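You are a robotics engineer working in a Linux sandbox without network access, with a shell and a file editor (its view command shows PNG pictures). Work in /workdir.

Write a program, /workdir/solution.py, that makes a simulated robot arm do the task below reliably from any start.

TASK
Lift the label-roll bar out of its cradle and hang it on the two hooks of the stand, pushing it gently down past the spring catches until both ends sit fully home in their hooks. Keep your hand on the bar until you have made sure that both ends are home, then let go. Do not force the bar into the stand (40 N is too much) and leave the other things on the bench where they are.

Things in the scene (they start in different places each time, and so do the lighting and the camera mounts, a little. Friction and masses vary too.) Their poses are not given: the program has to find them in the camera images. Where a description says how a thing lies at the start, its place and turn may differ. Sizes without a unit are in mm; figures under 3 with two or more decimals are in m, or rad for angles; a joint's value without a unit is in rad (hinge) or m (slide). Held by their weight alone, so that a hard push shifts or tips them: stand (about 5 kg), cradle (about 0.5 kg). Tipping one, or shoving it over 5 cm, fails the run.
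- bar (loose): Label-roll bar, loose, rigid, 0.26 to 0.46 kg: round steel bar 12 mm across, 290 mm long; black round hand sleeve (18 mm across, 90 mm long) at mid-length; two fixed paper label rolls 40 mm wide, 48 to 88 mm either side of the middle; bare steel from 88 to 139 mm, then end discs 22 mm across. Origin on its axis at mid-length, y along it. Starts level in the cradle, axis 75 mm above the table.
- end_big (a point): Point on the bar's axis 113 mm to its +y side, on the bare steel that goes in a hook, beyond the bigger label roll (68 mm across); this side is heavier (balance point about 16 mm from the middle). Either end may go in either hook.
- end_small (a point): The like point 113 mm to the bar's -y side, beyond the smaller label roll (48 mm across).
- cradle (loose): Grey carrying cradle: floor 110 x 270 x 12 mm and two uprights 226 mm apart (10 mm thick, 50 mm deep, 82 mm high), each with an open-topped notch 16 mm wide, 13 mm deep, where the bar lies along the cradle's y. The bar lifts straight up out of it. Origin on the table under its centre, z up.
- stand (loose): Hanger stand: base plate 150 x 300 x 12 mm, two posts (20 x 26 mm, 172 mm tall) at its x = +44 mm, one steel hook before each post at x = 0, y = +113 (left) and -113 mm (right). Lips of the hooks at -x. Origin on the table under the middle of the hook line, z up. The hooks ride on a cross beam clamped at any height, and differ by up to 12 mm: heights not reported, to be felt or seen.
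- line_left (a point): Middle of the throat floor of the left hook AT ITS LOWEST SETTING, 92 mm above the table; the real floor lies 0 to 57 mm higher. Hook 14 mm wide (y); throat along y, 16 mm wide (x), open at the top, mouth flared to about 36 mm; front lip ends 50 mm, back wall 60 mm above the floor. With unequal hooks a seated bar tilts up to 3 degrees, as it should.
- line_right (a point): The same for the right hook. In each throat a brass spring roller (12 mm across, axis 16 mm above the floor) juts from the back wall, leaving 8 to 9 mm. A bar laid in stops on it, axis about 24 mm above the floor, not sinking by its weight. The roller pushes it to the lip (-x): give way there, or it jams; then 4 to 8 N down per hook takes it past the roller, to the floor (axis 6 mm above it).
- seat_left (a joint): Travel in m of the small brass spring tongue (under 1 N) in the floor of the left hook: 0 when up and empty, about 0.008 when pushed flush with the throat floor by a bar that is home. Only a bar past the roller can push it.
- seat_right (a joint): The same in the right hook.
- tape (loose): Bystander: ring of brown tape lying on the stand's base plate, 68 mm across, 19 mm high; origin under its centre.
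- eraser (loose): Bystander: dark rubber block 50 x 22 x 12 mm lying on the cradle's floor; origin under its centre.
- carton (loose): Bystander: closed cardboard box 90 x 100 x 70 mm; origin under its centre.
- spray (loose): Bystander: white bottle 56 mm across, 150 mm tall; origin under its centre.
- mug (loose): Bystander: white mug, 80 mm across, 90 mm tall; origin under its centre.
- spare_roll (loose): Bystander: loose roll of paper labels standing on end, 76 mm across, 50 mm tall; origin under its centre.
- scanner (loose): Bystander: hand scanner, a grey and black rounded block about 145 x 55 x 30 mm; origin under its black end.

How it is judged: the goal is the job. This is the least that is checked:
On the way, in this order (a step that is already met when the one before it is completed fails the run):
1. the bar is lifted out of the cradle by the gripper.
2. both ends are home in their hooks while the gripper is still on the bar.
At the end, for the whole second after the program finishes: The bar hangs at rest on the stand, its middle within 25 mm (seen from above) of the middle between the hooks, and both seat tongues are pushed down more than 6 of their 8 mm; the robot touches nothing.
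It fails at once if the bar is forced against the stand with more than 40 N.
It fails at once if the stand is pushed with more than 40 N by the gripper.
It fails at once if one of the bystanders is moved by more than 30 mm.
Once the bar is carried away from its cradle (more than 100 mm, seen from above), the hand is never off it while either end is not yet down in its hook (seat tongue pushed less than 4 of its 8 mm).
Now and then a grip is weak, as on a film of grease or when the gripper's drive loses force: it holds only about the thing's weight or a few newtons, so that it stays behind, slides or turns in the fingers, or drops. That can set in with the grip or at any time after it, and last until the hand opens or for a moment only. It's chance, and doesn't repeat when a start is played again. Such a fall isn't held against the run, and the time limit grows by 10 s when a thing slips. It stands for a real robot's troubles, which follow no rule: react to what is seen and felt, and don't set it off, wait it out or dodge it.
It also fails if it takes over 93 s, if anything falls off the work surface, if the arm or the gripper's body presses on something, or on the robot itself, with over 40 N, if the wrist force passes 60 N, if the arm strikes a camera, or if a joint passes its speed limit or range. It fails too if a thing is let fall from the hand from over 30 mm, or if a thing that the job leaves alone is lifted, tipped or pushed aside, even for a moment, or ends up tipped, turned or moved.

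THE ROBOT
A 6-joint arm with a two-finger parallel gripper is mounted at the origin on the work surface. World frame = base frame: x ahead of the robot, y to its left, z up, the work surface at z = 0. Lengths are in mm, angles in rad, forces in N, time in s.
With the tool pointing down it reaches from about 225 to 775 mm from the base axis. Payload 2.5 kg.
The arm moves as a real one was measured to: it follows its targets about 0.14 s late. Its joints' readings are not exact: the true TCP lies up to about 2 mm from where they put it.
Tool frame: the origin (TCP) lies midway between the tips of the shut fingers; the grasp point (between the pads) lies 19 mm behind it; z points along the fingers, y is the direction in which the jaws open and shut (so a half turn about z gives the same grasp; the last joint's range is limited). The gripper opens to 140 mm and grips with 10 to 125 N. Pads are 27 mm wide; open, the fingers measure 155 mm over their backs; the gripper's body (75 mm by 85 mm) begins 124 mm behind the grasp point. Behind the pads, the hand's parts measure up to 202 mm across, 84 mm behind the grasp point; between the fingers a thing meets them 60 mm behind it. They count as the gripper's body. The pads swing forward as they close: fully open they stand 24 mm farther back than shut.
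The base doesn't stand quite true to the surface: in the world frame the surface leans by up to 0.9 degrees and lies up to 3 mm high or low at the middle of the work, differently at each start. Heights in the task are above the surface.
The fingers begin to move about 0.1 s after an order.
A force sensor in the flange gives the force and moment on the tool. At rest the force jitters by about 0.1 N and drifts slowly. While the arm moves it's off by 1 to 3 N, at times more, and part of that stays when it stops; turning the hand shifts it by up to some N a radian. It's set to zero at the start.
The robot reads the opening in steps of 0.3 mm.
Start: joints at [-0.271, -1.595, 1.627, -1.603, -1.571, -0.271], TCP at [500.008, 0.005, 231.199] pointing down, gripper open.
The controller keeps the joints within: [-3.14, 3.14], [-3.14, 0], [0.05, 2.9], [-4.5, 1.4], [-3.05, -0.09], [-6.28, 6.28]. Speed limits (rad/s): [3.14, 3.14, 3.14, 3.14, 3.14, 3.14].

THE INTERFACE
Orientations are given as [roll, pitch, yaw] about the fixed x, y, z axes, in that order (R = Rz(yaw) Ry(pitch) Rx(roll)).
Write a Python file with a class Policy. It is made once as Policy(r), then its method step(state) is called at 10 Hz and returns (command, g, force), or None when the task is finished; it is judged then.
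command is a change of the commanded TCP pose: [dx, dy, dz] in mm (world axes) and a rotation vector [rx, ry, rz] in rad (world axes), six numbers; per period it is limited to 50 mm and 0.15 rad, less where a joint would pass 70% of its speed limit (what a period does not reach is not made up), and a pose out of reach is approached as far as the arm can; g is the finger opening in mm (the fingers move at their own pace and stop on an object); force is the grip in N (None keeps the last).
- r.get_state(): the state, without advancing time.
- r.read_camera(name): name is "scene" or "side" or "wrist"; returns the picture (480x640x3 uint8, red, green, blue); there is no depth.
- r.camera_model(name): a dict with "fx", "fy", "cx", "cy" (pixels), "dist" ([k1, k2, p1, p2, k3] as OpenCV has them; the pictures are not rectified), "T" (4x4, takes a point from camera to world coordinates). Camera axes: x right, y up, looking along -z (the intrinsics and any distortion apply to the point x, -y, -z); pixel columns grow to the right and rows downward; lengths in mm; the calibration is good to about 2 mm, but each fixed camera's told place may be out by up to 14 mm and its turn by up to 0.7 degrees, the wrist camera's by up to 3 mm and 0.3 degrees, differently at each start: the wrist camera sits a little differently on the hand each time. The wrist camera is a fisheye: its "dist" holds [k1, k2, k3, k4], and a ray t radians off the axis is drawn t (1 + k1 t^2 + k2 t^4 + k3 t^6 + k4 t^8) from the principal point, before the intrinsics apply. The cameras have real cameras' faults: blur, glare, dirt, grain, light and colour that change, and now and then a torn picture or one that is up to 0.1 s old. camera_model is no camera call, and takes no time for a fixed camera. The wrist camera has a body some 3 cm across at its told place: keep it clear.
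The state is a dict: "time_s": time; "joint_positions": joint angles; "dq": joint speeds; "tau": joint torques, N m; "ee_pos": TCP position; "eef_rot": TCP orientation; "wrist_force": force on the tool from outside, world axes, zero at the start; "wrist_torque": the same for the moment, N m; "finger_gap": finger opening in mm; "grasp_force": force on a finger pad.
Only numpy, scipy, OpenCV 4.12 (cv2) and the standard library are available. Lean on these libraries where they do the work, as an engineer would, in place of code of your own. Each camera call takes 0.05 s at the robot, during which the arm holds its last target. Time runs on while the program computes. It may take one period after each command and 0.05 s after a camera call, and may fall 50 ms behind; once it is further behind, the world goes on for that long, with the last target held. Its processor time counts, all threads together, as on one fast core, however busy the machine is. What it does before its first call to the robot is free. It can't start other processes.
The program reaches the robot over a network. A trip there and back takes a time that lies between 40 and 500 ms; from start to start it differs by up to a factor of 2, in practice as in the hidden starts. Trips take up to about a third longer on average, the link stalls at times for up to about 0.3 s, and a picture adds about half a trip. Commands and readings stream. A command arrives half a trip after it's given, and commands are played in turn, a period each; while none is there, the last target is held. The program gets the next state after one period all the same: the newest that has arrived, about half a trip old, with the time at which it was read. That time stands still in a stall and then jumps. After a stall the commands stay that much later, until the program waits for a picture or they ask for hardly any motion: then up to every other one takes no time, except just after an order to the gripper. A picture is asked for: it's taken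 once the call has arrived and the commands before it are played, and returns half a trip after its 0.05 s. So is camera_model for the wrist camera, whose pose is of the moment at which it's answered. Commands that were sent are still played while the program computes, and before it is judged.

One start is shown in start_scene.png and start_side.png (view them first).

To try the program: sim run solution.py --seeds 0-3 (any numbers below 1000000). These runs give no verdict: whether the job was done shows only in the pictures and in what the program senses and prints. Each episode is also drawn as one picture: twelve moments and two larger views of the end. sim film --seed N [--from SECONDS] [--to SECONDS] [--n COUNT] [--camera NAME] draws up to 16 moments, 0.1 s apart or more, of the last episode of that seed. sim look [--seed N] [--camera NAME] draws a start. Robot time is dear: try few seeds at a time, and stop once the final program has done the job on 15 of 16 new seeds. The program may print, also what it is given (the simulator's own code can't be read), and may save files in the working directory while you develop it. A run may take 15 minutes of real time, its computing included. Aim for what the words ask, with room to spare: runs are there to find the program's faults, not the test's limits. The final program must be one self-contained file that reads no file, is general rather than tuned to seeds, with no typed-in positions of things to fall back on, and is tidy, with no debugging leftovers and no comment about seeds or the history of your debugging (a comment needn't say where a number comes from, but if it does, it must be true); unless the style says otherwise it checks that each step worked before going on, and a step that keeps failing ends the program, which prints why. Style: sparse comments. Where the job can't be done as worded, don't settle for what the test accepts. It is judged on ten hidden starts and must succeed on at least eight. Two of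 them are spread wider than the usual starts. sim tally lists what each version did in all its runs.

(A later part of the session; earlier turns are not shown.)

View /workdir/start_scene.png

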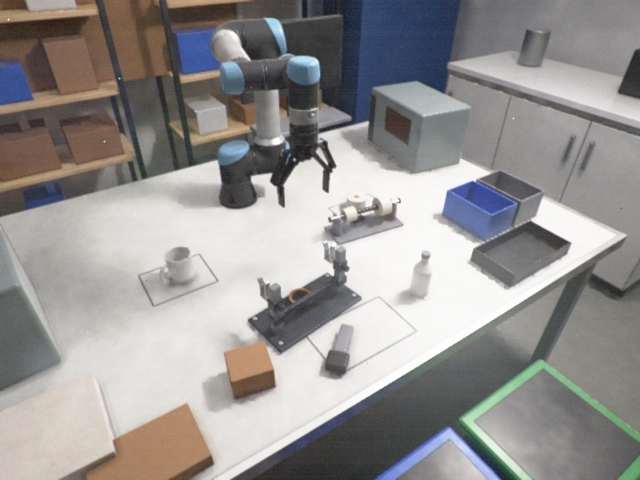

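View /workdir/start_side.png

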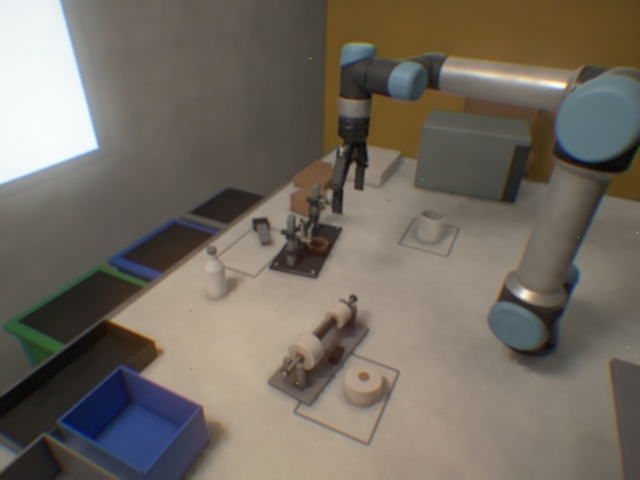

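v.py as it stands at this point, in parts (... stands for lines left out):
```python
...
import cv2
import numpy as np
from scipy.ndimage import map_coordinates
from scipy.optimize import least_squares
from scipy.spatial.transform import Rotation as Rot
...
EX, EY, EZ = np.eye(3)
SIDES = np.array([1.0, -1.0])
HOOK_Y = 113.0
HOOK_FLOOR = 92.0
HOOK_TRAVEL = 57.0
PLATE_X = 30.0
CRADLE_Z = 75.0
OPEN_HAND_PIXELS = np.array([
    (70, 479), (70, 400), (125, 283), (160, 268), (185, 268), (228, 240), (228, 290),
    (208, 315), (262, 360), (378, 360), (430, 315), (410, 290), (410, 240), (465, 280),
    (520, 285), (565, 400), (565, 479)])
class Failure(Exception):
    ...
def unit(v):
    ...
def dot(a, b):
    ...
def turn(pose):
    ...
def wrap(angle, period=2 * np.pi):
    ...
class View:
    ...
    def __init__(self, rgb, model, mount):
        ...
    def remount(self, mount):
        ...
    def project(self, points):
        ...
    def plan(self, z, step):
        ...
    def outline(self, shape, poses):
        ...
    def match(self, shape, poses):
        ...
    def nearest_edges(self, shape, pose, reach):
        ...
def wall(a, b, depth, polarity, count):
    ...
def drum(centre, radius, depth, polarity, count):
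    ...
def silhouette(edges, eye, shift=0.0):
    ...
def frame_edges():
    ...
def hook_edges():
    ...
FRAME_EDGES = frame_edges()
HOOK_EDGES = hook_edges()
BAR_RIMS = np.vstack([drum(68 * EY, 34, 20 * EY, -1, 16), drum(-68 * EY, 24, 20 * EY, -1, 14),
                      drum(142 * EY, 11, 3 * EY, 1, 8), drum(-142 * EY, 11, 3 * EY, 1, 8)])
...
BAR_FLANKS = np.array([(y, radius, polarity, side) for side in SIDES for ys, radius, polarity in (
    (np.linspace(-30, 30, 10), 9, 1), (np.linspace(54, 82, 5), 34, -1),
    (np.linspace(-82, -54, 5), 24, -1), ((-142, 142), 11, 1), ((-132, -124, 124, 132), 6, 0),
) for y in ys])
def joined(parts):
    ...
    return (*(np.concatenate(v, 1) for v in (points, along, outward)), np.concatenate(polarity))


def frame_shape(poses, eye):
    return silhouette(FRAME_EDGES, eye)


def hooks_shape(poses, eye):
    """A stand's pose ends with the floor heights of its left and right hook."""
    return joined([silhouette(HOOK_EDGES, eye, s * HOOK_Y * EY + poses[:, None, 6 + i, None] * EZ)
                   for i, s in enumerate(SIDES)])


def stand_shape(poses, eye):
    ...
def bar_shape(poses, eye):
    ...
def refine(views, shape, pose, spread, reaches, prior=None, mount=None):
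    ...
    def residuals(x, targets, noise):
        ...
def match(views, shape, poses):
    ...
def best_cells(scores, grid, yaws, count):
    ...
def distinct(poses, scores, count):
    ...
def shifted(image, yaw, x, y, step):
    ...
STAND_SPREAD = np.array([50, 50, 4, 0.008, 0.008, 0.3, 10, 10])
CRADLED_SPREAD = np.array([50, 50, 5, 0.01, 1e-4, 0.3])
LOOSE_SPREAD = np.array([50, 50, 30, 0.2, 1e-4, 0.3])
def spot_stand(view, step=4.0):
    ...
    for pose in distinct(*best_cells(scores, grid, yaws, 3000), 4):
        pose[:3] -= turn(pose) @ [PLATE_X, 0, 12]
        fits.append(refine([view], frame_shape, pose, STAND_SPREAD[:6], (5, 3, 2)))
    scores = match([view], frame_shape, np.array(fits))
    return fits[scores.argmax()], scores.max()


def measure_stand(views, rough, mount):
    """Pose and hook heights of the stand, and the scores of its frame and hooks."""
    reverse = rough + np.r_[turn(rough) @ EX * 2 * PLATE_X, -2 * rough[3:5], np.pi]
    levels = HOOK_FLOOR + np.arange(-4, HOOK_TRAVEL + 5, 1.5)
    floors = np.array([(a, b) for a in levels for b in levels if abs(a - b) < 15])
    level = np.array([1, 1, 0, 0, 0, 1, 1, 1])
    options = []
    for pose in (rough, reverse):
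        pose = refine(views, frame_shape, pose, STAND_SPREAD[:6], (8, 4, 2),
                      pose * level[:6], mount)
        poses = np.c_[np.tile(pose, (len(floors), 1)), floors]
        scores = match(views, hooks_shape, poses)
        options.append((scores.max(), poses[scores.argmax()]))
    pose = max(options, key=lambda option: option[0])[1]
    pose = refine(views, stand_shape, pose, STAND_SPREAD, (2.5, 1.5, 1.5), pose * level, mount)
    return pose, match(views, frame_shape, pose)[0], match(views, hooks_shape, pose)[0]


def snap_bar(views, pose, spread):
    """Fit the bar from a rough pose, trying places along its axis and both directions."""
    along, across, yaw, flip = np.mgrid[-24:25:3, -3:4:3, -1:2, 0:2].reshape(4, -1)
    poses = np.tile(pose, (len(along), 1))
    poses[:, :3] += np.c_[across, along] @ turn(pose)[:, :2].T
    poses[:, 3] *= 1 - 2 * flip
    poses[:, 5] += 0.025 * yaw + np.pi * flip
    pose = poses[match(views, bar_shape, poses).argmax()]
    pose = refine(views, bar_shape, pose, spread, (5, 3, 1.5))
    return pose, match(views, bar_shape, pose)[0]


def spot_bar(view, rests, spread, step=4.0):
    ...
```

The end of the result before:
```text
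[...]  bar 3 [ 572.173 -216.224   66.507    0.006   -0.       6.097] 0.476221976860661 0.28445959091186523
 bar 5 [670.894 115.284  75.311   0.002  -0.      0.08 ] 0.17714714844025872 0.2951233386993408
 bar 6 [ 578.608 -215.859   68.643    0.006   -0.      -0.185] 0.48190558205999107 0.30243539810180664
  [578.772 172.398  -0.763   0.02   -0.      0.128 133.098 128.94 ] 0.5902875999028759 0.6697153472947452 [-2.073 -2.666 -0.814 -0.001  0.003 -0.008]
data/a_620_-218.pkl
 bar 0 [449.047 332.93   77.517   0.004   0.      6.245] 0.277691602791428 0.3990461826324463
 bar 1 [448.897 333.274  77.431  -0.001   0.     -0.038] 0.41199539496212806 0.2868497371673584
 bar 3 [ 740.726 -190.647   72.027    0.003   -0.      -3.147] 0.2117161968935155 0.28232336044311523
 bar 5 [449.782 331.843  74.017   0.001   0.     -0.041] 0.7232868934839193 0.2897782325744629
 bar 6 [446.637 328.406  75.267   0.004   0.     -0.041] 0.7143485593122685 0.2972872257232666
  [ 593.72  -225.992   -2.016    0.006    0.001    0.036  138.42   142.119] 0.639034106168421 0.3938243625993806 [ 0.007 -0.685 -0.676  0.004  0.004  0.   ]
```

```bash
cd /workdir; python3 - <<'E'
s=open('v.py').read()
a=s.index('def measure_stand');b=s.index('def snap_bar')
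s=s[:a]+'''def seek_hooks(views, pose):
    """Score and full pose of the stand from a search over its lean and hook heights."""
    levels = HOOK_FLOOR + np.arange(-6, HOOK_TRAVEL + 7, 1.5)
    shifts = np.mgrid[-4:4.1:1, -2.4:2.5:1.2, 0:1].reshape(3, -1).T
    places = (shifts[:, None] + levels[:, None] * EZ).reshape(-1, 3)
    poses = np.tile(pose, (len(places), 1))
    scores = []
    for s in SIDES:
        poses[:, :3] = pose[:3] + (places + s * HOOK_Y * EY) @ turn(pose).T
        scores.append(match(views, hook_shape, poses).reshape(len(shifts), -1))
    total = np.max(scores, 2).sum(0)
    dx, dy, _ = shifts[total.argmax()]
    floors = levels[np.argmax(scores, 2)[:, total.argmax()]]
    lean = np.array([0, 0, 0, -dy, dx, 0]) / (floors.mean() + 45)
    return total.max(), np.r_[pose + lean, floors]


def measure_stand(views, rough, mount):
    """Pose and hook heights of the stand, and the lower of its frame's and hooks' scores."""
    level = np.array([1, 1, 0, 0, 0, 1, 1, 1])
    pose = refine(views, frame_shape, rough, STAND_SPREAD[:6], (8, 4, 2), rough * level[:6], mount)
    reverse = pose + np.r_[turn(pose) @ EX * 2 * PLATE_X, -2 * pose[3:5], np.pi]
    _, pose = max((seek_hooks(views, p) for p in (pose, reverse)), key=lambda found: found[0])
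    pose = refine(views, stand_shape, pose, STAND_SPREAD, (2.5, 1.5, 1.5), pose * level, mount)
    return pose, min(match(views, shape, pose)[0] for shape in (frame_shape, hooks_shape))


'''+s[b:]
s=s.replace('def hooks_shape','''def hook_shape(poses, eye):
    return silhouette(HOOK_EDGES, eye)


def hooks_shape''')
open('v.py','w').write(s)
E
cat > c.py <<'E'


# ---------------------------------------------------------------- motion

BAR_IN_TOOL = np.array([[0.0, 1, 0], [1, 0, 0], [0, 0, -1]])

def pointing_down(yaw):
    return Rot.from_euler("xyz", [np.pi, 0, yaw]).as_matrix()

class Policy:
    def __init__(self, r):
        self.r = r
        self.state = r.get_state()
        self.pos, self.rot = self.tool()
        self.opening, self.grip = 140.0, 80.0
        self.mount = np.zeros(6)
        self.camera = r.camera_model("wrist")
        T = self.camera["T"]
        self.cam_rot, self.cam_pos = self.rot.T @ T[:3, :3], self.rot.T @ (T[:3, 3] - self.pos)
        self.job = self.run()

    def step(self, state):
        self.state = state
        return next(self.job, None)

    def tool(self):
        return np.array(self.state["ee_pos"]), Rot.from_euler("xyz", self.state["eef_rot"]).as_matrix()

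    def command(self, pos, rot):
        change = np.r_[pos - self.pos, Rot.from_matrix(rot @ self.rot.T).as_rotvec()]
        self.pos, self.rot = pos, rot
        return change, self.opening, self.grip

    def hold(self, n):
        for _ in range(n):
            yield self.command(self.pos, self.rot)

    def move(self, pos, rot, speed=300.0):
        p0, r0 = self.pos, self.rot
        spin = Rot.from_matrix(rot @ r0.T).as_rotvec()
        d=np.linalg.norm(pos - p0)
        n = int(max(15.7 * d / speed, 1.57 * np.linalg.norm(spin) / 0.14, np.sqrt(d)*.7)) + 1
        for u in (1 - np.cos(np.linspace(0, np.pi, n + 1)[1:])) / 2:
            yield self.command(p0 + u * (pos - p0), Rot.from_rotvec(u * spin).as_matrix() @ r0)

    def settle(self):
        for _ in range(20):
            yield from self.hold(1)
            if np.abs(self.state["dq"]).max() < 0.01 and np.linalg.norm(self.tool()[0] - self.pos) < 0.5:
                return

    def look(self):
        yield from self.settle()
        rgb = self.r.read_camera("wrist")
        self.state = self.r.get_state()
        pos, rot = self.tool()
        T = np.c_[rot @ self.cam_rot, pos + rot @ self.cam_pos]
        return View(rgb, {**self.camera, "T": T}, self.mount)

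    def look_from(self, point, z, yaw):
        rot = pointing_down(yaw)
        yield from self.move(np.r_[(point - rot @ self.cam_pos)[:2], z], rot)
        return (yield from self.look())

    def wrench(self):
        return np.r_[self.state["wrist_force"], 1000 * self.state["wrist_torque"]]

    def run(self):
        v = yield from self.look_from(np.array([490, 0, 0]), 370, 0)
        stand, s = spot_stand(v)
        bar, b = spot_bar(v, [(75, 0)], CRADLED_SPREAD)
        print(stand, s, bar, b)
        R = turn(stand)
        near = np.sign((bar - stand)[:3] @ R[:, 1])
        yaw = stand[5] + np.pi / 2 * np.sign(np.cos(bar[5] - stand[5]))
        views = []
        for p, a in (((10, -120 * near, 0), stand[5]), ((10, 120 * near, 0), stand[5]), ((0, 0, 0), yaw)):
            views.append((yield from self.look_from(stand[:3] + R @ p, 240, a)))
        stand, s = measure_stand(views, stand, self.mount)
        print(stand, s, self.mount)
        v = yield from self.look_from(bar[:3] + turn(bar) @ [0, -10, 0], 240, bar[5] + np.pi / 2)
        bar, b = snap_bar([v], bar, CRADLED_SPREAD); print(bar, b)
        v2 = yield from self.look_from(bar[:3] + turn(bar) @ [0, 60, 0], 125, bar[5] + np.pi / 2)
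        bar, b = snap_bar([v, v2], bar, CRADLED_SPREAD); print(bar, b, snap_bar([v2], bar, LOOSE_SPREAD))
        rot = turn(bar) @ BAR_IN_TOOL.T
        mid = np.array([-14, 0, -21.0])
        self.opening = 45
        yield from self.move(bar[:3] - rot @ mid + 55 * EZ, rot)
        yield from self.move(bar[:3] - rot @ mid, rot, 100)
        yield from self.settle()
        self.opening = 0
        yield from self.hold(8)
        yield from self.look()
        yield from self.move(self.pos + 25 * EZ, rot, 60)
        yield from self.look()
        R = turn(stand)
        way = np.sign(self.rot[:, 0] @ R[:, 1])
        ends = np.c_[[-1, -1.], SIDES * HOOK_Y, stand[6:]]
        def target(ends):
            w = stand[:3] + ends @ R.T
            x = unit(w[0] - w[1]) * way
            y = unit(np.cross(-EZ, x))
            rot = np.c_[x, y, np.cross(x, y)]
            return w.mean(0) - rot @ mid, rot
        p, rot = target(ends + 115 * EZ)
        yield from self.move(np.r_[self.pos[:2], p[2]], self.rot)
        yield from self.move(p, rot)
        ends[:, 2] += 70
        yield from self.move(*target(ends))
        yield from self.look()
        z = []
        for _ in range(4):
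            yield from self.hold(1); z.append(self.wrench())
        zero = np.mean(z, 0); done = 0
        for i in range(300):
            w = self.wrench() - zero
            f, m = R.T @ w[:3], R.T @ w[3:]
            pos, rot = self.tool()
            m0 = m.copy()
            m = m + np.cross(-R.T @ rot @ mid, f)
            up = f[2] / 2 + SIDES * m[0] / 226
            side = f[0] / 2 - SIDES * m[2] / 226
            e = (pos + (mid + way * SIDES[:, None] * 113 * EX) @ rot.T - stand[:3]) @ R
            h = ends[:, 2] - stand[6:]
            LOG.append(('%.2f' % self.state['time_s'], 'cmd', h.copy(), ends[:, 0].copy(), 'is', e[:, 2] - stand[6:], e[:, 0], 'up', up, 'side', side, 'f', f, 'm', m0, self.state['finger_gap'], self.state['grasp_force']))
            v = np.interp(h.min(), [28, 45], [.2, 1.2])
            ends[:, 2] -= v * np.clip(1 - up / 12, -1, 1)
            ends[:, 0] += np.clip(0.015 * side, -.3, .3)
            done = done + 1 if up.min() > 11 else 0
            if done > 8: break
            yield self.command(*target(ends))
        yield from self.look()
        self.opening = 40
        yield from self.hold(6)
        yield from self.move(np.r_[self.pos[:2], 240], self.rot)
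        self.opening = 140
        v = yield from self.look_from(stand[:3], 240, yaw)
        bar, b = snap_bar([v], np.r_[stand[:3] + R @ ends.mean(0), 0, 0, stand[5]], LOOSE_SPREAD)
        print('final', (bar[:3] + SIDES[:, None] * 113 * turn(bar)[:, 1] - stand[:3]) @ R - stand[6:, None] * EZ, b)
E
cat > dbg.py <<'E'


import pickle as _pk
np.set_printoptions(precision=3, suppress=True, linewidth=200)
LOG=[];_V=[];_S=[]
_vi=View.__init__
def _init(self,rgb,model,mount,*a):
    _V.append((rgb,model,mount.copy(),a));_vi(self,rgb,model,mount,*a)
View.__init__=_init
_st=Policy.step
def _step(self,state):
    if not _S: self.key='%d'%(abs(self.r.camera_model('scene')['T'][:3,3].sum())*100%100000);print('key',self.key);self.sf=open('data/s_%s.pkl'%self.key,'wb');self.lf=open('data/l_%s.txt'%self.key,'w');self.vf=open('data/v_%s.pkl'%self.key,'wb')
    _S.append(state)
    out=_st(self,state)
    _pk.dump((state,self.pos,self.opening),self.sf);self.sf.flush()
    while _V: _pk.dump(_V.pop(0),self.vf);self.vf.flush()
    while LOG: self.lf.write(' '.join(e if isinstance(e,str) else ' '.join('%5.1f'%q for q in np.ravel(e)) for e in LOG.pop(0))+'\n');self.lf.flush()
    return out
Policy.step=_step
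E
cat >> dr.py <<'E'
def load(f):
    o=[];h=open(f,'rb')
    try:
        while 1:o.append(pickle.load(h))
    except EOFError: return o
E
cat v.py c.py dbg.py > dev.py; sim run dev.py --seeds 4; cat data/l_*.txt | awk 'NR%2'
```

```text
seed 4: ran (60.54 s, 1.39 s of it while the program computed)
  peaks (forces smoothed over 0.04 s; joint_speed as a share of its limit): {'wrist_N': 21.07, 'joint_speed': 0.41}
  printed:
    key 77974
    [507.847 199.116  -1.41   -0.     -0.002  -0.311] 0.7652400631200014 [ 503.407 -162.307   73.653    0.      -0.      -0.134] 0.6295988532469619
    [506.603 197.734  -0.649  -0.001   0.017  -0.303 132.379 134.769] 0.715958290897047 [-0.585  0.507 -0.049  0.002  0.003 -0.006]
    [ 504.762 -163.59    75.691    0.002   -0.      -0.128] 0.7087422737715888
    [ 504.514 -163.827   75.861    0.006   -0.      -0.127] 0.6642868152513708 (array([ 504.321, -164.044,   75.568,    0.002,   -0.   ,   -0.127]), np.float64(0.5944149933416345))
    final [[  -1.245  113.884    2.445]
     [  -1.495 -112.088    3.557]] 0.5619809393787533
seed 4 drawn, picture: /workdir/pics/film_6_4.png
1 run
25.98 cmd  70.0  70.0  -1.0  -1.0 is  69.6  69.7  -1.2  -1.2 up   0.1   0.1 side   0.0  -0.0 f  -0.0  -0.0   0.1 m  -0.8   2.1  -6.9  14.4  78.0
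26.18 cmd  67.6  67.6  -1.0  -1.0 is  69.6  69.7  -1.2  -1.2 up   0.0   0.1 side   0.0   0.0 f   0.0  -0.2   0.1 m  -8.2 -12.1  -2.2  14.4  77.9
26.38 cmd  65.2  65.2  -1.0  -1.0 is  69.3  69.4  -1.1  -1.1 up  -0.0  -0.0 side  -0.2  -0.2 f  -0.4  -0.1  -0.0 m   2.2   1.2  -3.8  14.4  78.0
26.57 cmd  62.8  62.8  -1.0  -1.0 is  67.2  67.3  -1.2  -1.2 up   0.0   0.0 side   0.2   0.1 f   0.3  -0.3   0.0 m   3.9  -1.3  -0.4  14.4  78.0
26.77 cmd  60.4  60.4  -1.0  -1.0 is  64.8  64.9  -1.2  -1.2 up   0.0   0.0 side   0.0  -0.0 f   0.0   0.1   0.1 m  -1.2  16.4  -2.5  14.4  78.0
26.93 cmd  58.0  58.1  -1.0  -1.0 is  63.0  63.1  -1.2  -1.2 up   0.2   0.1 side  -0.1  -0.0 f  -0.1   0.2   0.2 m   3.9   2.7   3.5  14.4  78.0
27.18 cmd  55.7  55.7  -1.0  -1.0 is  59.9  60.0  -1.2  -1.2 up   0.2   0.0 side   0.1  -0.1 f   0.1   0.4   0.3 m  11.2 -10.4 -19.0  14.4  78.0
27.37 cmd  53.3  53.3  -1.0  -1.0 is  57.7  57.8  -1.2  -1.2 up   0.3  -0.0 side   0.0   0.1 f   0.2   0.5   0.2 m  18.4  -9.7  14.3  14.4  78.0
27.55 cmd  51.0  50.9  -1.0  -1.0 is  55.6  55.6  -1.2  -1.2 up   0.2   0.3 side   0.1   0.1 f   0.2   0.0   0.4 m -17.6  -4.4   3.2  14.4  78.0
27.72 cmd  48.6  48.6  -1.0  -1.0 is  53.6  53.7  -1.2  -1.2 up   0.0   0.1 side   0.2   0.2 f   0.5  -0.1   0.1 m  -8.8 -11.0   4.9  14.4  78.0
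27.97 cmd  46.2  46.2  -1.0  -1.0 is  50.7  50.7  -1.2  -1.2 up   0.1   0.2 side  -0.0  -0.1 f  -0.2  -0.0   0.3 m -16.2   6.4 -14.9  14.4  78.0
28.18 cmd  43.8  43.8  -1.0  -1.0 is  48.2  48.2  -1.2  -1.2 up  -0.1  -0.0 side  -0.2  -0.1 f  -0.3  -0.2  -0.1 m   0.0   1.1   5.9  14.4  78.0
28.32 cmd  41.6  41.6  -1.0  -1.0 is  46.5  46.6  -1.2  -1.2 up  -0.1   0.1 side   0.2   0.2 f   0.5  -0.7  -0.1 m -11.7  -3.4   2.3  14.4  78.0
28.57 cmd  39.7  39.7  -1.0  -1.0 is  43.4  43.5  -1.2  -1.2 up   0.1   0.2 side   0.0  -0.2 f  -0.1  -0.3   0.2 m  -7.2  -3.4 -19.7  14.4  78.0
28.77 cmd  38.0  38.0  -1.0  -1.0 is  41.3  41.3  -1.2  -1.2 up  -0.2  -0.0 side   0.1   0.0 f   0.1  -0.0  -0.2 m -11.4  -3.2  -5.3  14.4  78.0
28.96 cmd  36.4  36.5  -1.0  -1.0 is  39.5  39.6  -1.2  -1.2 up   0.1   0.1 side  -0.2  -0.2 f  -0.4  -0.0   0.2 m   5.6  18.7  -0.5  14.4  78.0
29.17 cmd  35.1  35.1  -1.0  -1.0 is  37.7  37.8  -1.2  -1.2 up  -0.0   0.0 side  -0.1   0.0 f  -0.0   0.3  -0.0 m -13.8  14.7  10.6  14.4  78.0
29.38 cmd  33.9  33.9  -1.0  -1.0 is  36.0  36.1  -1.2  -1.2 up   0.1  -0.0 side  -0.0   0.0 f  -0.0  -0.0   0.0 m  11.5  -5.7   9.3  14.4  78.0
29.57 cmd  32.8  32.9  -1.0  -1.0 is  34.7  34.9  -1.2  -1.2 up  -0.2  -0.0 side   0.1  -0.2 f  -0.1  -0.6  -0.2 m  -7.1  -1.6 -24.7  14.4  78.0
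29.76 cmd  31.9  31.9  -1.0  -1.0 is  33.6  33.7  -1.2  -1.2 up  -0.2  -0.0 side  -0.1  -0.1 f  -0.1  -0.6  -0.2 m  -9.6   9.1  -1.6  14.4  78.0
29.98 cmd  31.1  31.1  -1.0  -1.0 is  32.5  32.6  -1.2  -1.2 up  -0.0   0.1 side   0.2   0.2 f   0.4  -0.1   0.1 m -14.8   9.2  -2.4  14.4  77.9
30.18 cmd  30.3  30.4  -1.0  -1.0 is  31.6  31.7  -1.2  -1.2 up  -0.0   0.0 side   0.0   0.1 f   0.1   0.1  -0.0 m  -8.8 -25.3   9.2  14.4  77.9
30.34 cmd  29.7  29.7  -1.0  -1.0 is  30.8  31.0  -1.2  -1.2 up  -0.2  -0.3 side   0.1  -0.1 f   0.0   0.2  -0.5 m   7.4 -25.6 -27.3  14.4  78.0
30.51 cmd  29.1  29.1  -1.0  -1.0 is  30.2  30.3  -1.1  -1.2 up  -0.1  -0.1 side   0.0   0.1 f   0.1   0.3  -0.1 m  -6.9 -33.0  10.1  14.4  77.9
30.77 cmd  28.6  28.6  -1.0  -1.0 is  29.3  29.4  -1.1  -1.2 up  -0.0  -0.2 side   0.1  -0.0 f   0.1   0.3  -0.2 m  18.5 -27.0  -5.2  14.4  78.0
30.97 cmd  28.1  28.2  -1.0  -1.0 is  28.8  28.9  -1.1  -1.2 up  -0.2  -0.2 side   0.1   0.0 f   0.1   0.4  -0.4 m  -4.5 -12.5  -4.4  14.4  78.0
31.16 cmd  27.7  27.8  -1.0  -1.0 is  28.3  28.4  -1.1  -1.2 up  -0.1  -0.2 side   0.2   0.2 f   0.4   0.0  -0.3 m  19.1 -26.6   1.6  14.4  78.0
31.38 cmd  27.3  27.4  -1.0  -1.0 is  27.8  27.9  -1.1  -1.2 up  -0.2  -0.2 side  -0.0  -0.0 f  -0.1  -0.0  -0.4 m   3.9 -20.7   2.3  14.4  78.0
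31.57 cmd  26.9  27.0  -1.0  -1.0 is  27.4  27.5  -1.1  -1.2 up  -0.2   0.0 side   0.1  -0.1 f   0.0  -0.4  -0.2 m -18.1 -22.4 -15.4  14.4  78.0
31.78 cmd  26.5  26.6  -1.0  -1.0 is  27.0  27.1  -1.1  -1.2 up  -0.3  -0.1 side   0.1  -0.1 f  -0.0  -0.2  -0.3 m -15.6 -19.8 -16.1  14.4  78.0
31.98 cmd  26.1  26.2  -1.0  -1.0 is  26.6  26.7  -1.1  -1.2 up  -0.1  -0.0 side   0.0  -0.0 f  -0.0  -0.3  -0.1 m  -2.5 -26.4  -6.3  14.4  78.0
32.15 cmd  25.7  25.8  -1.0  -1.0 is  26.2  26.3  -1.1  -1.2 up  -0.2  -0.2 side   0.0  -0.0 f  -0.0  -0.5  -0.4 m   7.0 -23.8  -6.9  14.4  78.0
32.38 cmd  25.3  25.4  -1.0  -1.0 is  25.7  25.9  -1.1  -1.2 up  -0.2  -0.2 side  -0.0  -0.1 f  -0.2  -0.4  -0.4 m   7.4 -16.4 -12.4  14.4  78.0
32.58 cmd  24.9  25.0  -1.0  -1.0 is  25.4  25.5  -1.1  -1.2 up  -0.2  -0.1 side  -0.0  -0.1 f  -0.1  -0.2  -0.3 m -10.8 -31.1 -10.5  14.4  78.0
32.77 cmd  24.5  24.6  -1.0  -1.0 is  25.0  25.1  -1.1  -1.2 up  -0.1  -0.1 side   0.1  -0.1 f  -0.0  -0.2  -0.2 m   5.7 -16.7 -23.1  14.4  78.0
32.97 cmd  24.1  24.2  -1.0  -1.0 is  24.6  24.7  -1.1  -1.2 up  -0.0  -0.0 side  -0.1  -0.1 f  -0.2  -0.2  -0.1 m   3.7 -26.3  -4.8  14.4  78.0
33.14 cmd  23.7  23.8  -1.0  -1.0 is  24.2  24.4  -1.1  -1.2 up  -0.0   0.0 side   0.1  -0.0 f   0.1  -0.3  -0.0 m  -0.2 -16.6 -19.6  14.4  78.0
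33.38 cmd  23.3  23.4  -0.9  -1.0 is  23.8  23.9  -1.1  -1.2 up  -0.1  -0.0 side   0.0  -0.1 f  -0.1  -0.2  -0.2 m  -4.4 -58.0 -20.5  14.4  78.0
33.57 cmd  22.9  23.0  -0.9  -1.0 is  23.4  23.5  -1.1  -1.2 up  -0.1  -0.1 side   0.2   0.0 f   0.2   0.0  -0.2 m  -2.3 -48.3 -13.2  14.4  78.0
33.77 cmd  22.5  22.6  -0.9  -1.0 is  23.0  23.1  -1.1  -1.2 up  -0.1   0.1 side   0.2   0.0 f   0.2  -0.0  -0.0 m -22.3   2.3 -14.8  14.4  78.0
33.84 cmd  22.1  22.2  -0.9  -1.0 is  22.8  23.0  -1.1  -1.2 up  -0.1   0.2 side   0.2  -0.1 f   0.1   0.0   0.1 m -33.3  48.0 -22.4  14.4  78.0
34.15 cmd  21.7  21.8  -0.9  -1.0 is  22.3  22.4  -1.2  -1.3 up   0.1   0.9 side  -0.1  -0.8 f  -0.9  -0.1   1.0 m -101.7 355.8 -86.1  14.4  78.1
34.36 cmd  21.3  21.4  -0.9  -1.1 is  22.0  22.1  -1.3  -1.4 up   0.7   3.2 side  -1.1  -2.1 f  -3.2  -0.7   4.0 m -325.8 1054.7 -161.4  14.4  78.5
34.58 cmd  21.0  21.1  -1.0  -1.1 is  21.6  21.7  -1.4  -1.5 up   1.4   5.7 side  -1.9  -3.6 f  -5.5  -1.5   7.1 m -545.0 1793.5 -266.9  14.4  78.8
34.73 cmd  20.6  20.9  -1.0  -1.2 is  21.4  21.5  -1.5  -1.6 up   1.8   6.7 side  -2.6  -4.3 f  -6.9  -1.8   8.5 m -639.7 2138.9 -289.3  14.4  79.0
34.96 cmd  20.3  20.8  -1.1  -1.4 is  21.0  21.3  -1.5  -1.6 up   1.7   6.8 side  -2.2  -3.9 f  -6.2  -1.8   8.5 m -644.5 2023.6 -276.6  14.4  79.0
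35.17 cmd  19.9  20.6  -1.2  -1.5 is  20.7  21.1  -1.5  -1.7 up   1.7   6.6 side  -2.1  -3.6 f  -5.7  -1.5   8.4 m -635.0 1825.9 -246.3  14.4  79.0
35.35 cmd  19.6  20.4  -1.2  -1.6 is  20.4  20.9  -1.5  -1.8 up   1.8   6.2 side  -2.0  -3.2 f  -5.2  -1.6   8.0 m -571.9 1669.3 -208.2  14.4  79.0
35.55 cmd  19.2  20.2  -1.3  -1.7 is  20.1  20.8  -1.5  -1.8 up   2.0   6.3 side  -1.7  -3.1 f  -4.8  -1.3   8.2 m -574.2 1483.3 -221.7  14.4  79.0
35.77 cmd  18.9  20.0  -1.4  -1.8 is  19.8  20.6  -1.5  -1.9 up   1.8   5.9 side  -1.7  -2.7 f  -4.4  -1.1   7.8 m -547.5 1323.5 -182.1  14.4  79.0
35.98 cmd  18.6  19.8  -1.4  -1.9 is  19.4  20.4  -1.5  -1.9 up   2.1   5.8 side  -1.4  -2.4 f  -3.8  -0.9   7.9 m -514.3 1143.7 -163.5  14.4  78.9
36.17 cmd  18.2  19.6  -1.4  -1.9 is  19.1  20.2  -1.5  -1.9 up   2.0   5.6 side  -1.0  -2.1 f  -3.0  -0.9   7.6 m -493.6 1029.3 -166.2  14.4  78.9
36.38 cmd  17.9  19.4  -1.5  -2.0 is  18.8  20.0  -1.5  -2.0 up   2.2   5.5 side  -0.8  -1.9 f  -2.7  -0.5   7.7 m -468.4 884.8 -156.9  14.4  78.9
36.58 cmd  17.6  19.2  -1.5  -2.0 is  18.5  19.8  -1.5  -2.0 up   2.1   5.3 side  -0.7  -1.7 f  -2.4  -0.3   7.4 m -456.1 780.8 -151.8  14.4  78.9
36.72 cmd  17.3  19.0  -1.5  -2.1 is  18.2  19.7  -1.5  -2.0 up   2.3   4.9 side  -0.6  -1.7 f  -2.3  -0.0   7.2 m -394.6 694.2 -150.5  14.4  78.9
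36.98 cmd  16.9  18.7  -1.5  -2.1 is  17.8  19.4  -1.5  -2.1 up   2.5   5.1 side  -0.3  -1.3 f  -1.5   0.2   7.5 m -397.7 580.0 -133.2  14.4  78.8
37.15 cmd  16.6  18.5  -1.5  -2.2 is  17.6  19.2  -1.5  -2.1 up   2.3   4.7 side  -0.3  -1.2 f  -1.4   0.3   6.9 m -369.4 527.1 -118.6  14.4  78.8
37.27 cmd  16.3  18.2  -1.5  -2.2 is  17.4  19.1  -1.5  -2.1 up   2.2   4.8 side  -0.4  -1.2 f  -1.6   0.3   7.0 m -392.0 443.4 -114.1  14.4  78.8
37.57 cmd  16.0  18.0  -1.6  -2.2 is  16.9  18.7  -1.5  -2.1 up   2.0   4.3 side  -0.1  -0.9 f  -1.1   0.5   6.3 m -360.3 363.2 -101.7  14.4  78.8
37.75 cmd  15.6  17.7  -1.6  -2.3 is  16.6  18.5  -1.5  -2.2 up   2.1   4.2 side   0.1  -0.7 f  -0.6   0.6   6.3 m -338.4 284.7 -100.7  14.4  78.7
37.95 cmd  15.3  17.5  -1.6  -2.3 is  16.3  18.3  -1.5  -2.2 up   1.7   4.1 side   0.2  -0.6 f  -0.3   0.5   5.8 m -359.3 198.0 -96.2  14.4  78.7
38.15 cmd  15.0  17.2  -1.5  -2.3 is  15.9  18.0  -1.5  -2.2 up   1.6   4.2 side   0.1  -0.6 f  -0.5   0.3   5.8 m -382.3 157.7 -88.5  14.4  78.7
38.36 cmd  14.6  17.0  -1.5  -2.3 is  15.5  17.7  -1.5  -2.2 up   1.3   4.2 side   0.4  -0.4 f  -0.0   0.4   5.6 m -410.0  85.2 -89.8  14.4  78.6
38.57 cmd  14.3  16.7  -1.5  -2.3 is  15.2  17.4  -1.5  -2.2 up   1.3   4.0 side   0.5  -0.4 f   0.1   0.2   5.3 m -386.2  35.6 -101.1  14.4  78.6
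38.77 cmd  13.9  16.4  -1.5  -2.3 is  14.8  17.1  -1.5  -2.3 up   1.2   3.6 side   0.4  -0.4 f  -0.0   0.4   4.8 m -349.0 -27.3 -88.0  14.4  78.5
38.98 cmd  13.5  16.1  -1.5  -2.4 is  14.4  16.8  -1.5  -2.3 up   1.0   3.4 side   0.5  -0.4 f   0.1   0.5   4.4 m -347.1 -25.5 -100.2  14.4  78.5
39.16 cmd  13.2  15.9  -1.5  -2.4 is  14.0  16.6  -1.4  -2.3 up   1.2   3.3 side   0.5  -0.5 f   0.0   0.6   4.5 m -309.1 -32.2 -105.0  14.4  78.5
39.38 cmd  12.8  15.6  -1.5  -2.4 is  13.5  16.1  -1.4  -2.3 up   1.1   2.8 side   0.6  -0.4 f   0.2   0.6   3.8 m -260.6 -100.2 -108.0  14.4  78.4
39.57 cmd  12.4  15.3  -1.5  -2.4 is  13.1  15.9  -1.4  -2.3 up   0.9   2.6 side   0.7  -0.2 f   0.5   0.5   3.5 m -250.6 -138.4 -89.5  14.4  78.4
39.77 cmd  12.1  14.9  -1.4  -2.4 is  12.8  15.6  -1.4  -2.3 up   1.0   2.4 side   0.7  -0.0 f   0.6   0.9   3.4 m -231.8 -183.9 -74.4  14.4  78.3
39.96 cmd  11.7  14.6  -1.4  -2.4 is  12.4  15.2  -1.4  -2.3 up   0.8   2.1 side   0.7   0.1 f   0.8   0.7   3.0 m -201.7 -220.3 -61.8  14.4  78.3
40.17 cmd  11.3  14.3  -1.4  -2.4 is  12.0  14.9  -1.4  -2.4 up   0.8   1.9 side   0.8   0.1 f   0.9   0.9   2.6 m -179.7 -248.6 -72.6  14.4  78.3
40.33 cmd  11.0  14.0  -1.4  -2.4 is  11.6  14.6  -1.4  -2.4 up   0.7   1.8 side   0.8   0.2 f   1.0   0.7   2.5 m -175.8 -283.5 -58.3  14.4  78.2
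40.55 cmd  10.6  13.6  -1.3  -2.4 is  11.2  14.2  -1.4  -2.4 up   0.4   1.4 side   0.8   0.1 f   1.0   0.7   1.8 m -154.8 -319.7 -63.6  14.4  78.2
40.76 cmd  10.2  13.3  -1.3  -2.4 is  10.8  13.8  -1.3  -2.4 up   0.5   1.2 side   1.1   0.4 f   1.4   0.8   1.7 m -115.8 -364.0 -55.4  14.4  78.1
40.96 cmd   9.8  12.9  -1.3  -2.4 is  10.4  13.5  -1.3  -2.4 up   0.3   0.7 side   1.1   0.6 f   1.7   0.9   1.1 m -82.2 -387.5 -35.7  14.4  78.1
41.16 cmd   9.4  12.5  -1.3  -2.4 is   9.9  13.1  -1.3  -2.4 up   0.1   0.4 side   0.9   0.4 f   1.4   1.0   0.5 m -70.9 -409.7 -37.5  14.4  78.1
41.36 cmd   9.0  12.1  -1.2  -2.3 is   9.5  12.7  -1.3  -2.4 up  -0.1   0.1 side   1.1   0.5 f   1.6   0.9   0.0 m -32.3 -433.4 -42.2  14.4  78.0
41.58 cmd   8.6  11.7  -1.2  -2.3 is   9.0  12.2  -1.3  -2.4 up  -0.2  -0.3 side   1.2   0.7 f   1.8   0.9  -0.5 m -10.2 -486.2 -33.4  14.4  78.0
41.75 cmd   8.2  11.3  -1.2  -2.3 is   8.6  11.8  -1.3  -2.4 up  -0.3  -0.7 side   1.1   0.6 f   1.7   0.9  -1.0 m  30.2 -484.1 -37.1  14.4  77.9
41.97 cmd   7.8  10.9  -1.1  -2.3 is   8.2  11.4  -1.3  -2.4 up  -0.5  -0.4 side   1.2   0.7 f   1.8   0.6  -0.9 m -19.3 -465.3 -33.1  14.4  78.0
42.17 cmd   7.4  10.5  -1.1  -2.3 is   7.8  11.0  -1.2  -2.4 up  -0.7  -0.4 side   1.0   0.6 f   1.6   0.5  -1.1 m -27.8 -465.2 -32.6  14.4  78.0
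42.38 cmd   7.0  10.1  -1.1  -2.3 is   7.4  10.6  -1.2  -2.4 up  -0.6   0.1 side   0.9   0.3 f   1.2  -0.1  -0.5 m -72.3 -346.6 -46.6  14.4  78.1
42.58 cmd   6.6   9.7  -1.0  -2.2 is   7.0  10.2  -1.2  -2.4 up  -0.7  -0.1 side   1.0   0.4 f   1.4   0.1  -0.8 m -59.0 -359.5 -42.8  14.4  78.1
42.78 cmd   6.2   9.3  -1.0  -2.2 is   6.6   9.8  -1.1  -2.4 up  -0.6  -0.4 side   1.1   0.5 f   1.6  -0.4  -1.0 m  -3.4 -370.7 -47.8  14.4  78.0
42.92 cmd   5.8   8.9  -1.0  -2.2 is   6.3   9.5  -1.1  -2.4 up  -0.5  -0.6 side   1.1   0.4 f   1.5  -0.3  -1.1 m  34.8 -363.6 -66.8  14.4  78.0
43.17 cmd   5.4   8.5  -0.9  -2.2 is   5.8   9.0  -1.1  -2.4 up  -0.4  -1.2 side   1.1   0.6 f   1.7  -0.5  -1.7 m 125.8 -382.5 -32.3  14.4  78.0
43.37 cmd   5.0   8.1  -0.9  -2.2 is   5.4   8.6  -1.1  -2.4 up  -0.4  -1.8 side   1.1   0.6 f   1.7  -0.7  -2.2 m 198.7 -390.7 -32.4  14.4  77.9
43.54 cmd   4.6   7.7  -0.9  -2.2 is   5.0   8.2  -1.1  -2.3 up  -0.1  -1.6 side   1.0   0.7 f   1.7  -0.7  -1.8 m 207.5 -377.0 -12.9  14.4  78.0
43.78 cmd   4.2   7.3  -0.9  -2.1 is   4.6   7.8  -1.0  -2.3 up  -0.0  -0.9 side   0.8   0.4 f   1.1  -0.4  -0.9 m 118.1 -250.9 -29.2  14.4  78.1
43.98 cmd   3.8   6.9  -0.8  -2.1 is   4.3   7.4  -1.0  -2.3 up  -0.1  -0.5 side   0.5   0.4 f   0.9  -0.7  -0.6 m  76.2 -194.0   6.0  14.4  78.1
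44.16 cmd   3.4   6.5  -0.8  -2.1 is   3.9   7.1  -1.0  -2.3 up   0.3  -0.3 side   0.5   0.4 f   0.8  -0.3  -0.0 m  68.5 -135.4  -1.3  14.4  78.2
44.37 cmd   3.0   6.1  -0.8  -2.1 is   3.6   6.7  -0.9  -2.3 up   0.9   0.5 side   0.1   0.1 f   0.1  -0.3   1.4 m  35.9  10.7   1.9  14.4  78.3
44.58 cmd   2.7   5.7  -0.8  -2.1 is   3.4   6.5  -0.9  -2.2 up   2.2   1.0 side  -0.2  -0.1 f  -0.2   0.0   3.2 m  99.1  90.4   7.2  14.4  78.5
44.72 cmd   2.3   5.4  -0.8  -2.1 is   3.1   6.2  -0.8  -2.1 up   2.5   1.0 side  -0.2  -0.2 f  -0.4  -0.2   3.5 m 119.4  92.2   0.4  14.4  78.5
44.91 cmd   2.0   5.0  -0.8  -2.1 is   2.9   5.9  -0.8  -2.1 up   2.9   1.2 side  -0.2  -0.1 f  -0.3  -0.3   4.1 m 137.9  96.9  -0.0  14.4  78.6
45.17 cmd   1.7   4.7  -0.8  -2.1 is   2.6   5.5  -0.8  -2.1 up   3.9   1.8 side  -0.5  -0.1 f  -0.6  -0.4   5.7 m 167.6 199.5  41.3  14.4  78.8
45.38 cmd   1.5   4.3  -0.8  -2.1 is   2.5   5.4  -0.6  -1.9 up   5.4   3.8 side  -0.9  -0.4 f  -1.3  -0.9   9.2 m  82.2 340.5  31.0  14.4  79.1
45.58 cmd   1.3   4.1  -0.9  -2.1 is   2.5   5.2  -0.5  -1.8 up   6.5   5.4 side  -1.0  -0.7 f  -1.7  -0.9  11.9 m -20.2 456.0  18.7  14.4  79.4
45.77 cmd   1.1   3.9  -0.9  -2.2 is   2.5   5.1  -0.5  -1.7 up   7.5   6.9 side  -1.2  -0.8 f  -2.0  -1.0  14.5 m -101.0 550.8  12.4  14.4  79.7
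45.98 cmd   0.9   3.7  -0.9  -2.2 is   2.5   5.0  -0.4  -1.7 up   8.5   8.2 side  -1.4  -1.2 f  -2.6  -1.3  16.7 m -166.0 658.9  -5.3  14.4  79.9
46.17 cmd   0.8   3.6  -1.0  -2.2 is   2.5   4.9  -0.4  -1.6 up   8.9   9.3 side  -1.5  -1.2 f  -2.7  -1.5  18.2 m -255.0 747.1  -8.3  14.4  80.1
46.37 cmd   0.7   3.5  -1.0  -2.3 is   2.4   4.9  -0.3  -1.6 up   9.5  10.4 side  -1.8  -1.4 f  -3.2  -1.8  19.9 m -341.9 790.5   1.6  14.4  80.2
46.56 cmd   0.6   3.5  -1.1  -2.3 is   2.4   4.8  -0.3  -1.6 up   9.6  10.9 side  -1.8  -1.4 f  -3.2  -2.0  20.5 m -388.5 812.1  -3.8  14.4  80.3
46.75 cmd   0.6   3.4  -1.1  -2.3 is   2.4   4.8  -0.4  -1.6 up   9.9  11.5 side  -1.7  -1.4 f  -3.2  -1.9  21.4 m -429.7 873.4  -9.1  14.4  80.4
46.97 cmd   0.5   3.4  -1.2  -2.4 is   2.4   4.8  -0.4  -1.6 up  10.2  11.9 side  -1.7  -1.7 f  -3.4  -1.9  22.2 m -447.9 877.2 -40.8  14.4  80.5
47.17 cmd   0.4   3.4  -1.2  -2.4 is   2.4   4.8  -0.4  -1.6 up  10.3  12.1 side  -1.6  -1.6 f  -3.2  -2.0  22.5 m -464.8 834.9 -34.3  14.4  80.5
47.27 cmd   0.4   3.4  -1.3  -2.5 is   2.4   4.8  -0.4  -1.6 up  10.3  12.1 side  -1.5  -1.5 f  -3.0  -2.1  22.4 m -456.5 792.9 -41.0  14.4  80.5
47.57 cmd   0.3   3.4  -1.3  -2.5 is   2.3   4.9  -0.4  -1.6 up  10.5  12.4 side  -1.5  -1.5 f  -3.0  -2.2  22.9 m -471.3 716.2 -39.9  14.4  80.6
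47.76 cmd   0.3   3.4  -1.4  -2.6 is   2.3   4.9  -0.4  -1.6 up  10.5  12.4 side  -1.1  -1.3 f  -2.4  -2.1  22.9 m -487.2 633.5 -45.6  14.4  80.6
47.98 cmd   0.2   3.4  -1.4  -2.6 is   2.2   4.9  -0.4  -1.6 up  10.6  12.5 side  -1.2  -1.1 f  -2.4  -1.9  23.1 m -481.7 544.0 -20.9  14.4  80.6
48.17 cmd   0.2   3.5  -1.5  -2.6 is   2.2   5.0  -0.4  -1.7 up  10.5  12.4 side  -1.2  -0.9 f  -2.1  -2.3  22.9 m -478.4 492.9   4.8  14.4  80.6
48.37 cmd   0.1   3.5  -1.5  -2.7 is   2.2   5.0  -0.4  -1.7 up  10.6  12.6 side  -1.1  -0.9 f  -2.0  -2.2  23.2 m -493.0 431.5  -4.1  14.4  80.6
48.58 cmd   0.1   3.5  -1.5  -2.7 is   2.2   5.0  -0.5  -1.7 up  10.9  12.6 side  -1.0  -0.9 f  -1.9  -2.2  23.4 m -463.1 377.0 -10.6  14.4  80.6
48.60 cmd   0.1   3.5  -1.6  -2.7 is   2.1   5.0  -0.5  -1.7 up  10.8  12.5 side  -1.0  -0.8 f  -1.8  -2.1  23.3 m -467.2 358.9  -4.7  14.4  80.6
48.97 cmd   0.0   3.5  -1.6  -2.8 is   2.1   5.1  -0.5  -1.7 up  10.7  12.6 side  -0.7  -0.8 f  -1.5  -2.2  23.3 m -477.9 270.7 -25.9  14.4  80.6
49.18 cmd  -0.0   3.6  -1.6  -2.8 is   2.1   5.1  -0.5  -1.7 up  10.8  12.6 side  -0.7  -0.7 f  -1.4  -2.2  23.5 m -472.4 220.0 -24.6  14.4  80.6
49.38 cmd  -0.1   3.6  -1.6  -2.8 is   2.0   5.1  -0.5  -1.7 up  10.8  12.5 side  -0.6  -0.6 f  -1.2  -2.3  23.3 m -464.6 188.7 -18.3  14.4  80.6
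49.58 cmd  -0.1   3.6  -1.6  -2.8 is   2.0   5.2  -0.5  -1.7 up  10.9  12.7 side  -0.4  -0.5 f  -0.9  -2.1  23.5 m -481.4 151.8 -25.6  14.4  80.6
49.77 cmd  -0.1   3.6  -1.7  -2.8 is   2.0   5.2  -0.5  -1.7 up  10.9  12.7 side  -0.6  -0.6 f  -1.2  -2.3  23.6 m -477.1 132.7  -7.5  14.4  80.7
49.95 cmd  -0.2   3.6  -1.7  -2.8 is   2.0   5.2  -0.5  -1.7 up  10.8  12.7 side  -0.5  -0.5 f  -1.0  -2.2  23.5 m -483.0 116.5 -12.1  14.4  80.7
50.18 cmd  -0.2   3.7  -1.7  -2.9 is   1.9   5.3  -0.5  -1.7 up  11.0  12.8 side  -0.3  -0.4 f  -0.7  -2.3  23.8 m -475.3  90.8 -13.9  14.4  80.7
50.35 cmd  -0.2   3.7  -1.7  -2.9 is   1.9   5.3  -0.5  -1.7 up  11.0  12.7 side  -0.5  -0.5 f  -1.0  -2.2  23.7 m -467.7  63.3 -17.6  14.4  80.7
50.58 cmd  -0.3   3.7  -1.7  -2.9 is   1.9   5.3  -0.5  -1.7 up  11.0  12.8 side  -0.3  -0.3 f  -0.7  -2.2  23.7 m -474.5  44.9 -10.3  14.4  80.7
50.75 cmd  -0.3   3.7  -1.7  -2.9 is   1.9   5.3  -0.5  -1.7 up  11.0  12.7 side  -0.3  -0.3 f  -0.6  -2.3  23.7 m -462.1   8.1  -6.0  14.4  80.7
50.92 cmd  -0.3   3.8  -1.7  -2.9 is   1.8   5.4  -0.5  -1.7 up  10.8  12.8 side  -0.3  -0.3 f  -0.6  -2.2  23.6 m -486.8  17.2  -9.9  14.4  80.7
51.12 cmd  -0.4   3.8  -1.7  -2.9 is   1.8   5.4  -0.5  -1.7 up  11.0  12.8 side  -0.2  -0.2 f  -0.3  -2.1  23.7 m -474.2 -10.4  -0.9  14.4  80.7
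51.36 cmd  -0.4   3.8  -1.7  -2.9 is   1.8   5.4  -0.5  -1.7 up  11.0  12.8 side  -0.2  -0.3 f  -0.5  -2.3  23.8 m -482.2 -25.5  -9.6  14.4  80.7
51.55 cmd  -0.5   3.8  -1.7  -2.9 is   1.7   5.5  -0.5  -1.7 up  11.1  13.0 side  -0.1  -0.3 f  -0.4  -2.4  24.1 m -489.8 -32.1 -22.1  14.4  80.7
51.77 cmd  -0.5   3.9  -1.8  -2.9 is   1.7   5.5  -0.5  -1.7 up  11.1  12.9 side  -0.1  -0.2 f  -0.4  -2.3  24.0 m -479.0 -24.9 -14.0  14.4  80.7
51.98 cmd  -0.5   3.9  -1.8  -2.9 is   1.7   5.5  -0.5  -1.8 up  11.0  12.9 side  -0.1  -0.2 f  -0.3  -2.3  23.8 m -484.2 -43.8 -12.3  14.4  80.7
52.15 cmd  -0.5   3.9  -1.8  -2.9 is   1.7   5.6  -0.5  -1.8 up  11.0  12.9 side  -0.1  -0.3 f  -0.4  -2.2  23.9 m -493.0 -47.6 -20.4  14.4  80.7
52.38 cmd  -0.6   4.0  -1.8  -2.9 is   1.6   5.6  -0.5  -1.8 up  11.0  13.0 side  -0.1  -0.1 f  -0.3  -2.2  24.1 m -499.8 -74.1   1.2  14.4  80.7
52.53 cmd  -0.6   4.0  -1.8  -2.9 is   1.6   5.6  -0.5  -1.8 up  10.9  12.9 side  -0.1  -0.1 f  -0.2  -2.2  23.8 m -490.9 -45.6  -0.9  14.4  80.7
52.76 cmd  -0.6   4.0  -1.8  -3.0 is   1.6   5.7  -0.5  -1.8 up  11.1  12.9 side   0.0  -0.1 f  -0.1  -2.3  24.0 m -481.4 -79.2 -15.9  14.4  80.7
52.98 cmd  -0.7   4.1  -1.8  -3.0 is   1.5   5.7  -0.5  -1.8 up  11.1  13.0 side  -0.2  -0.1 f  -0.4  -2.4  24.1 m -493.4 -70.8   8.0  14.4  80.8
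53.17 cmd  -0.7   4.1  -1.8  -3.0 is   1.5   5.7  -0.5  -1.8 up  11.3  13.2 side  -0.1  -0.2 f  -0.3  -2.5  24.5 m -482.4 -72.9 -15.9  14.4  80.8
53.38 cmd  -0.7   4.1  -1.8  -3.0 is   1.5   5.8  -0.5  -1.8 up  11.1  13.1 side  -0.1  -0.3 f  -0.4  -2.7  24.2 m -501.0 -99.3 -23.2  14.4  80.8
```

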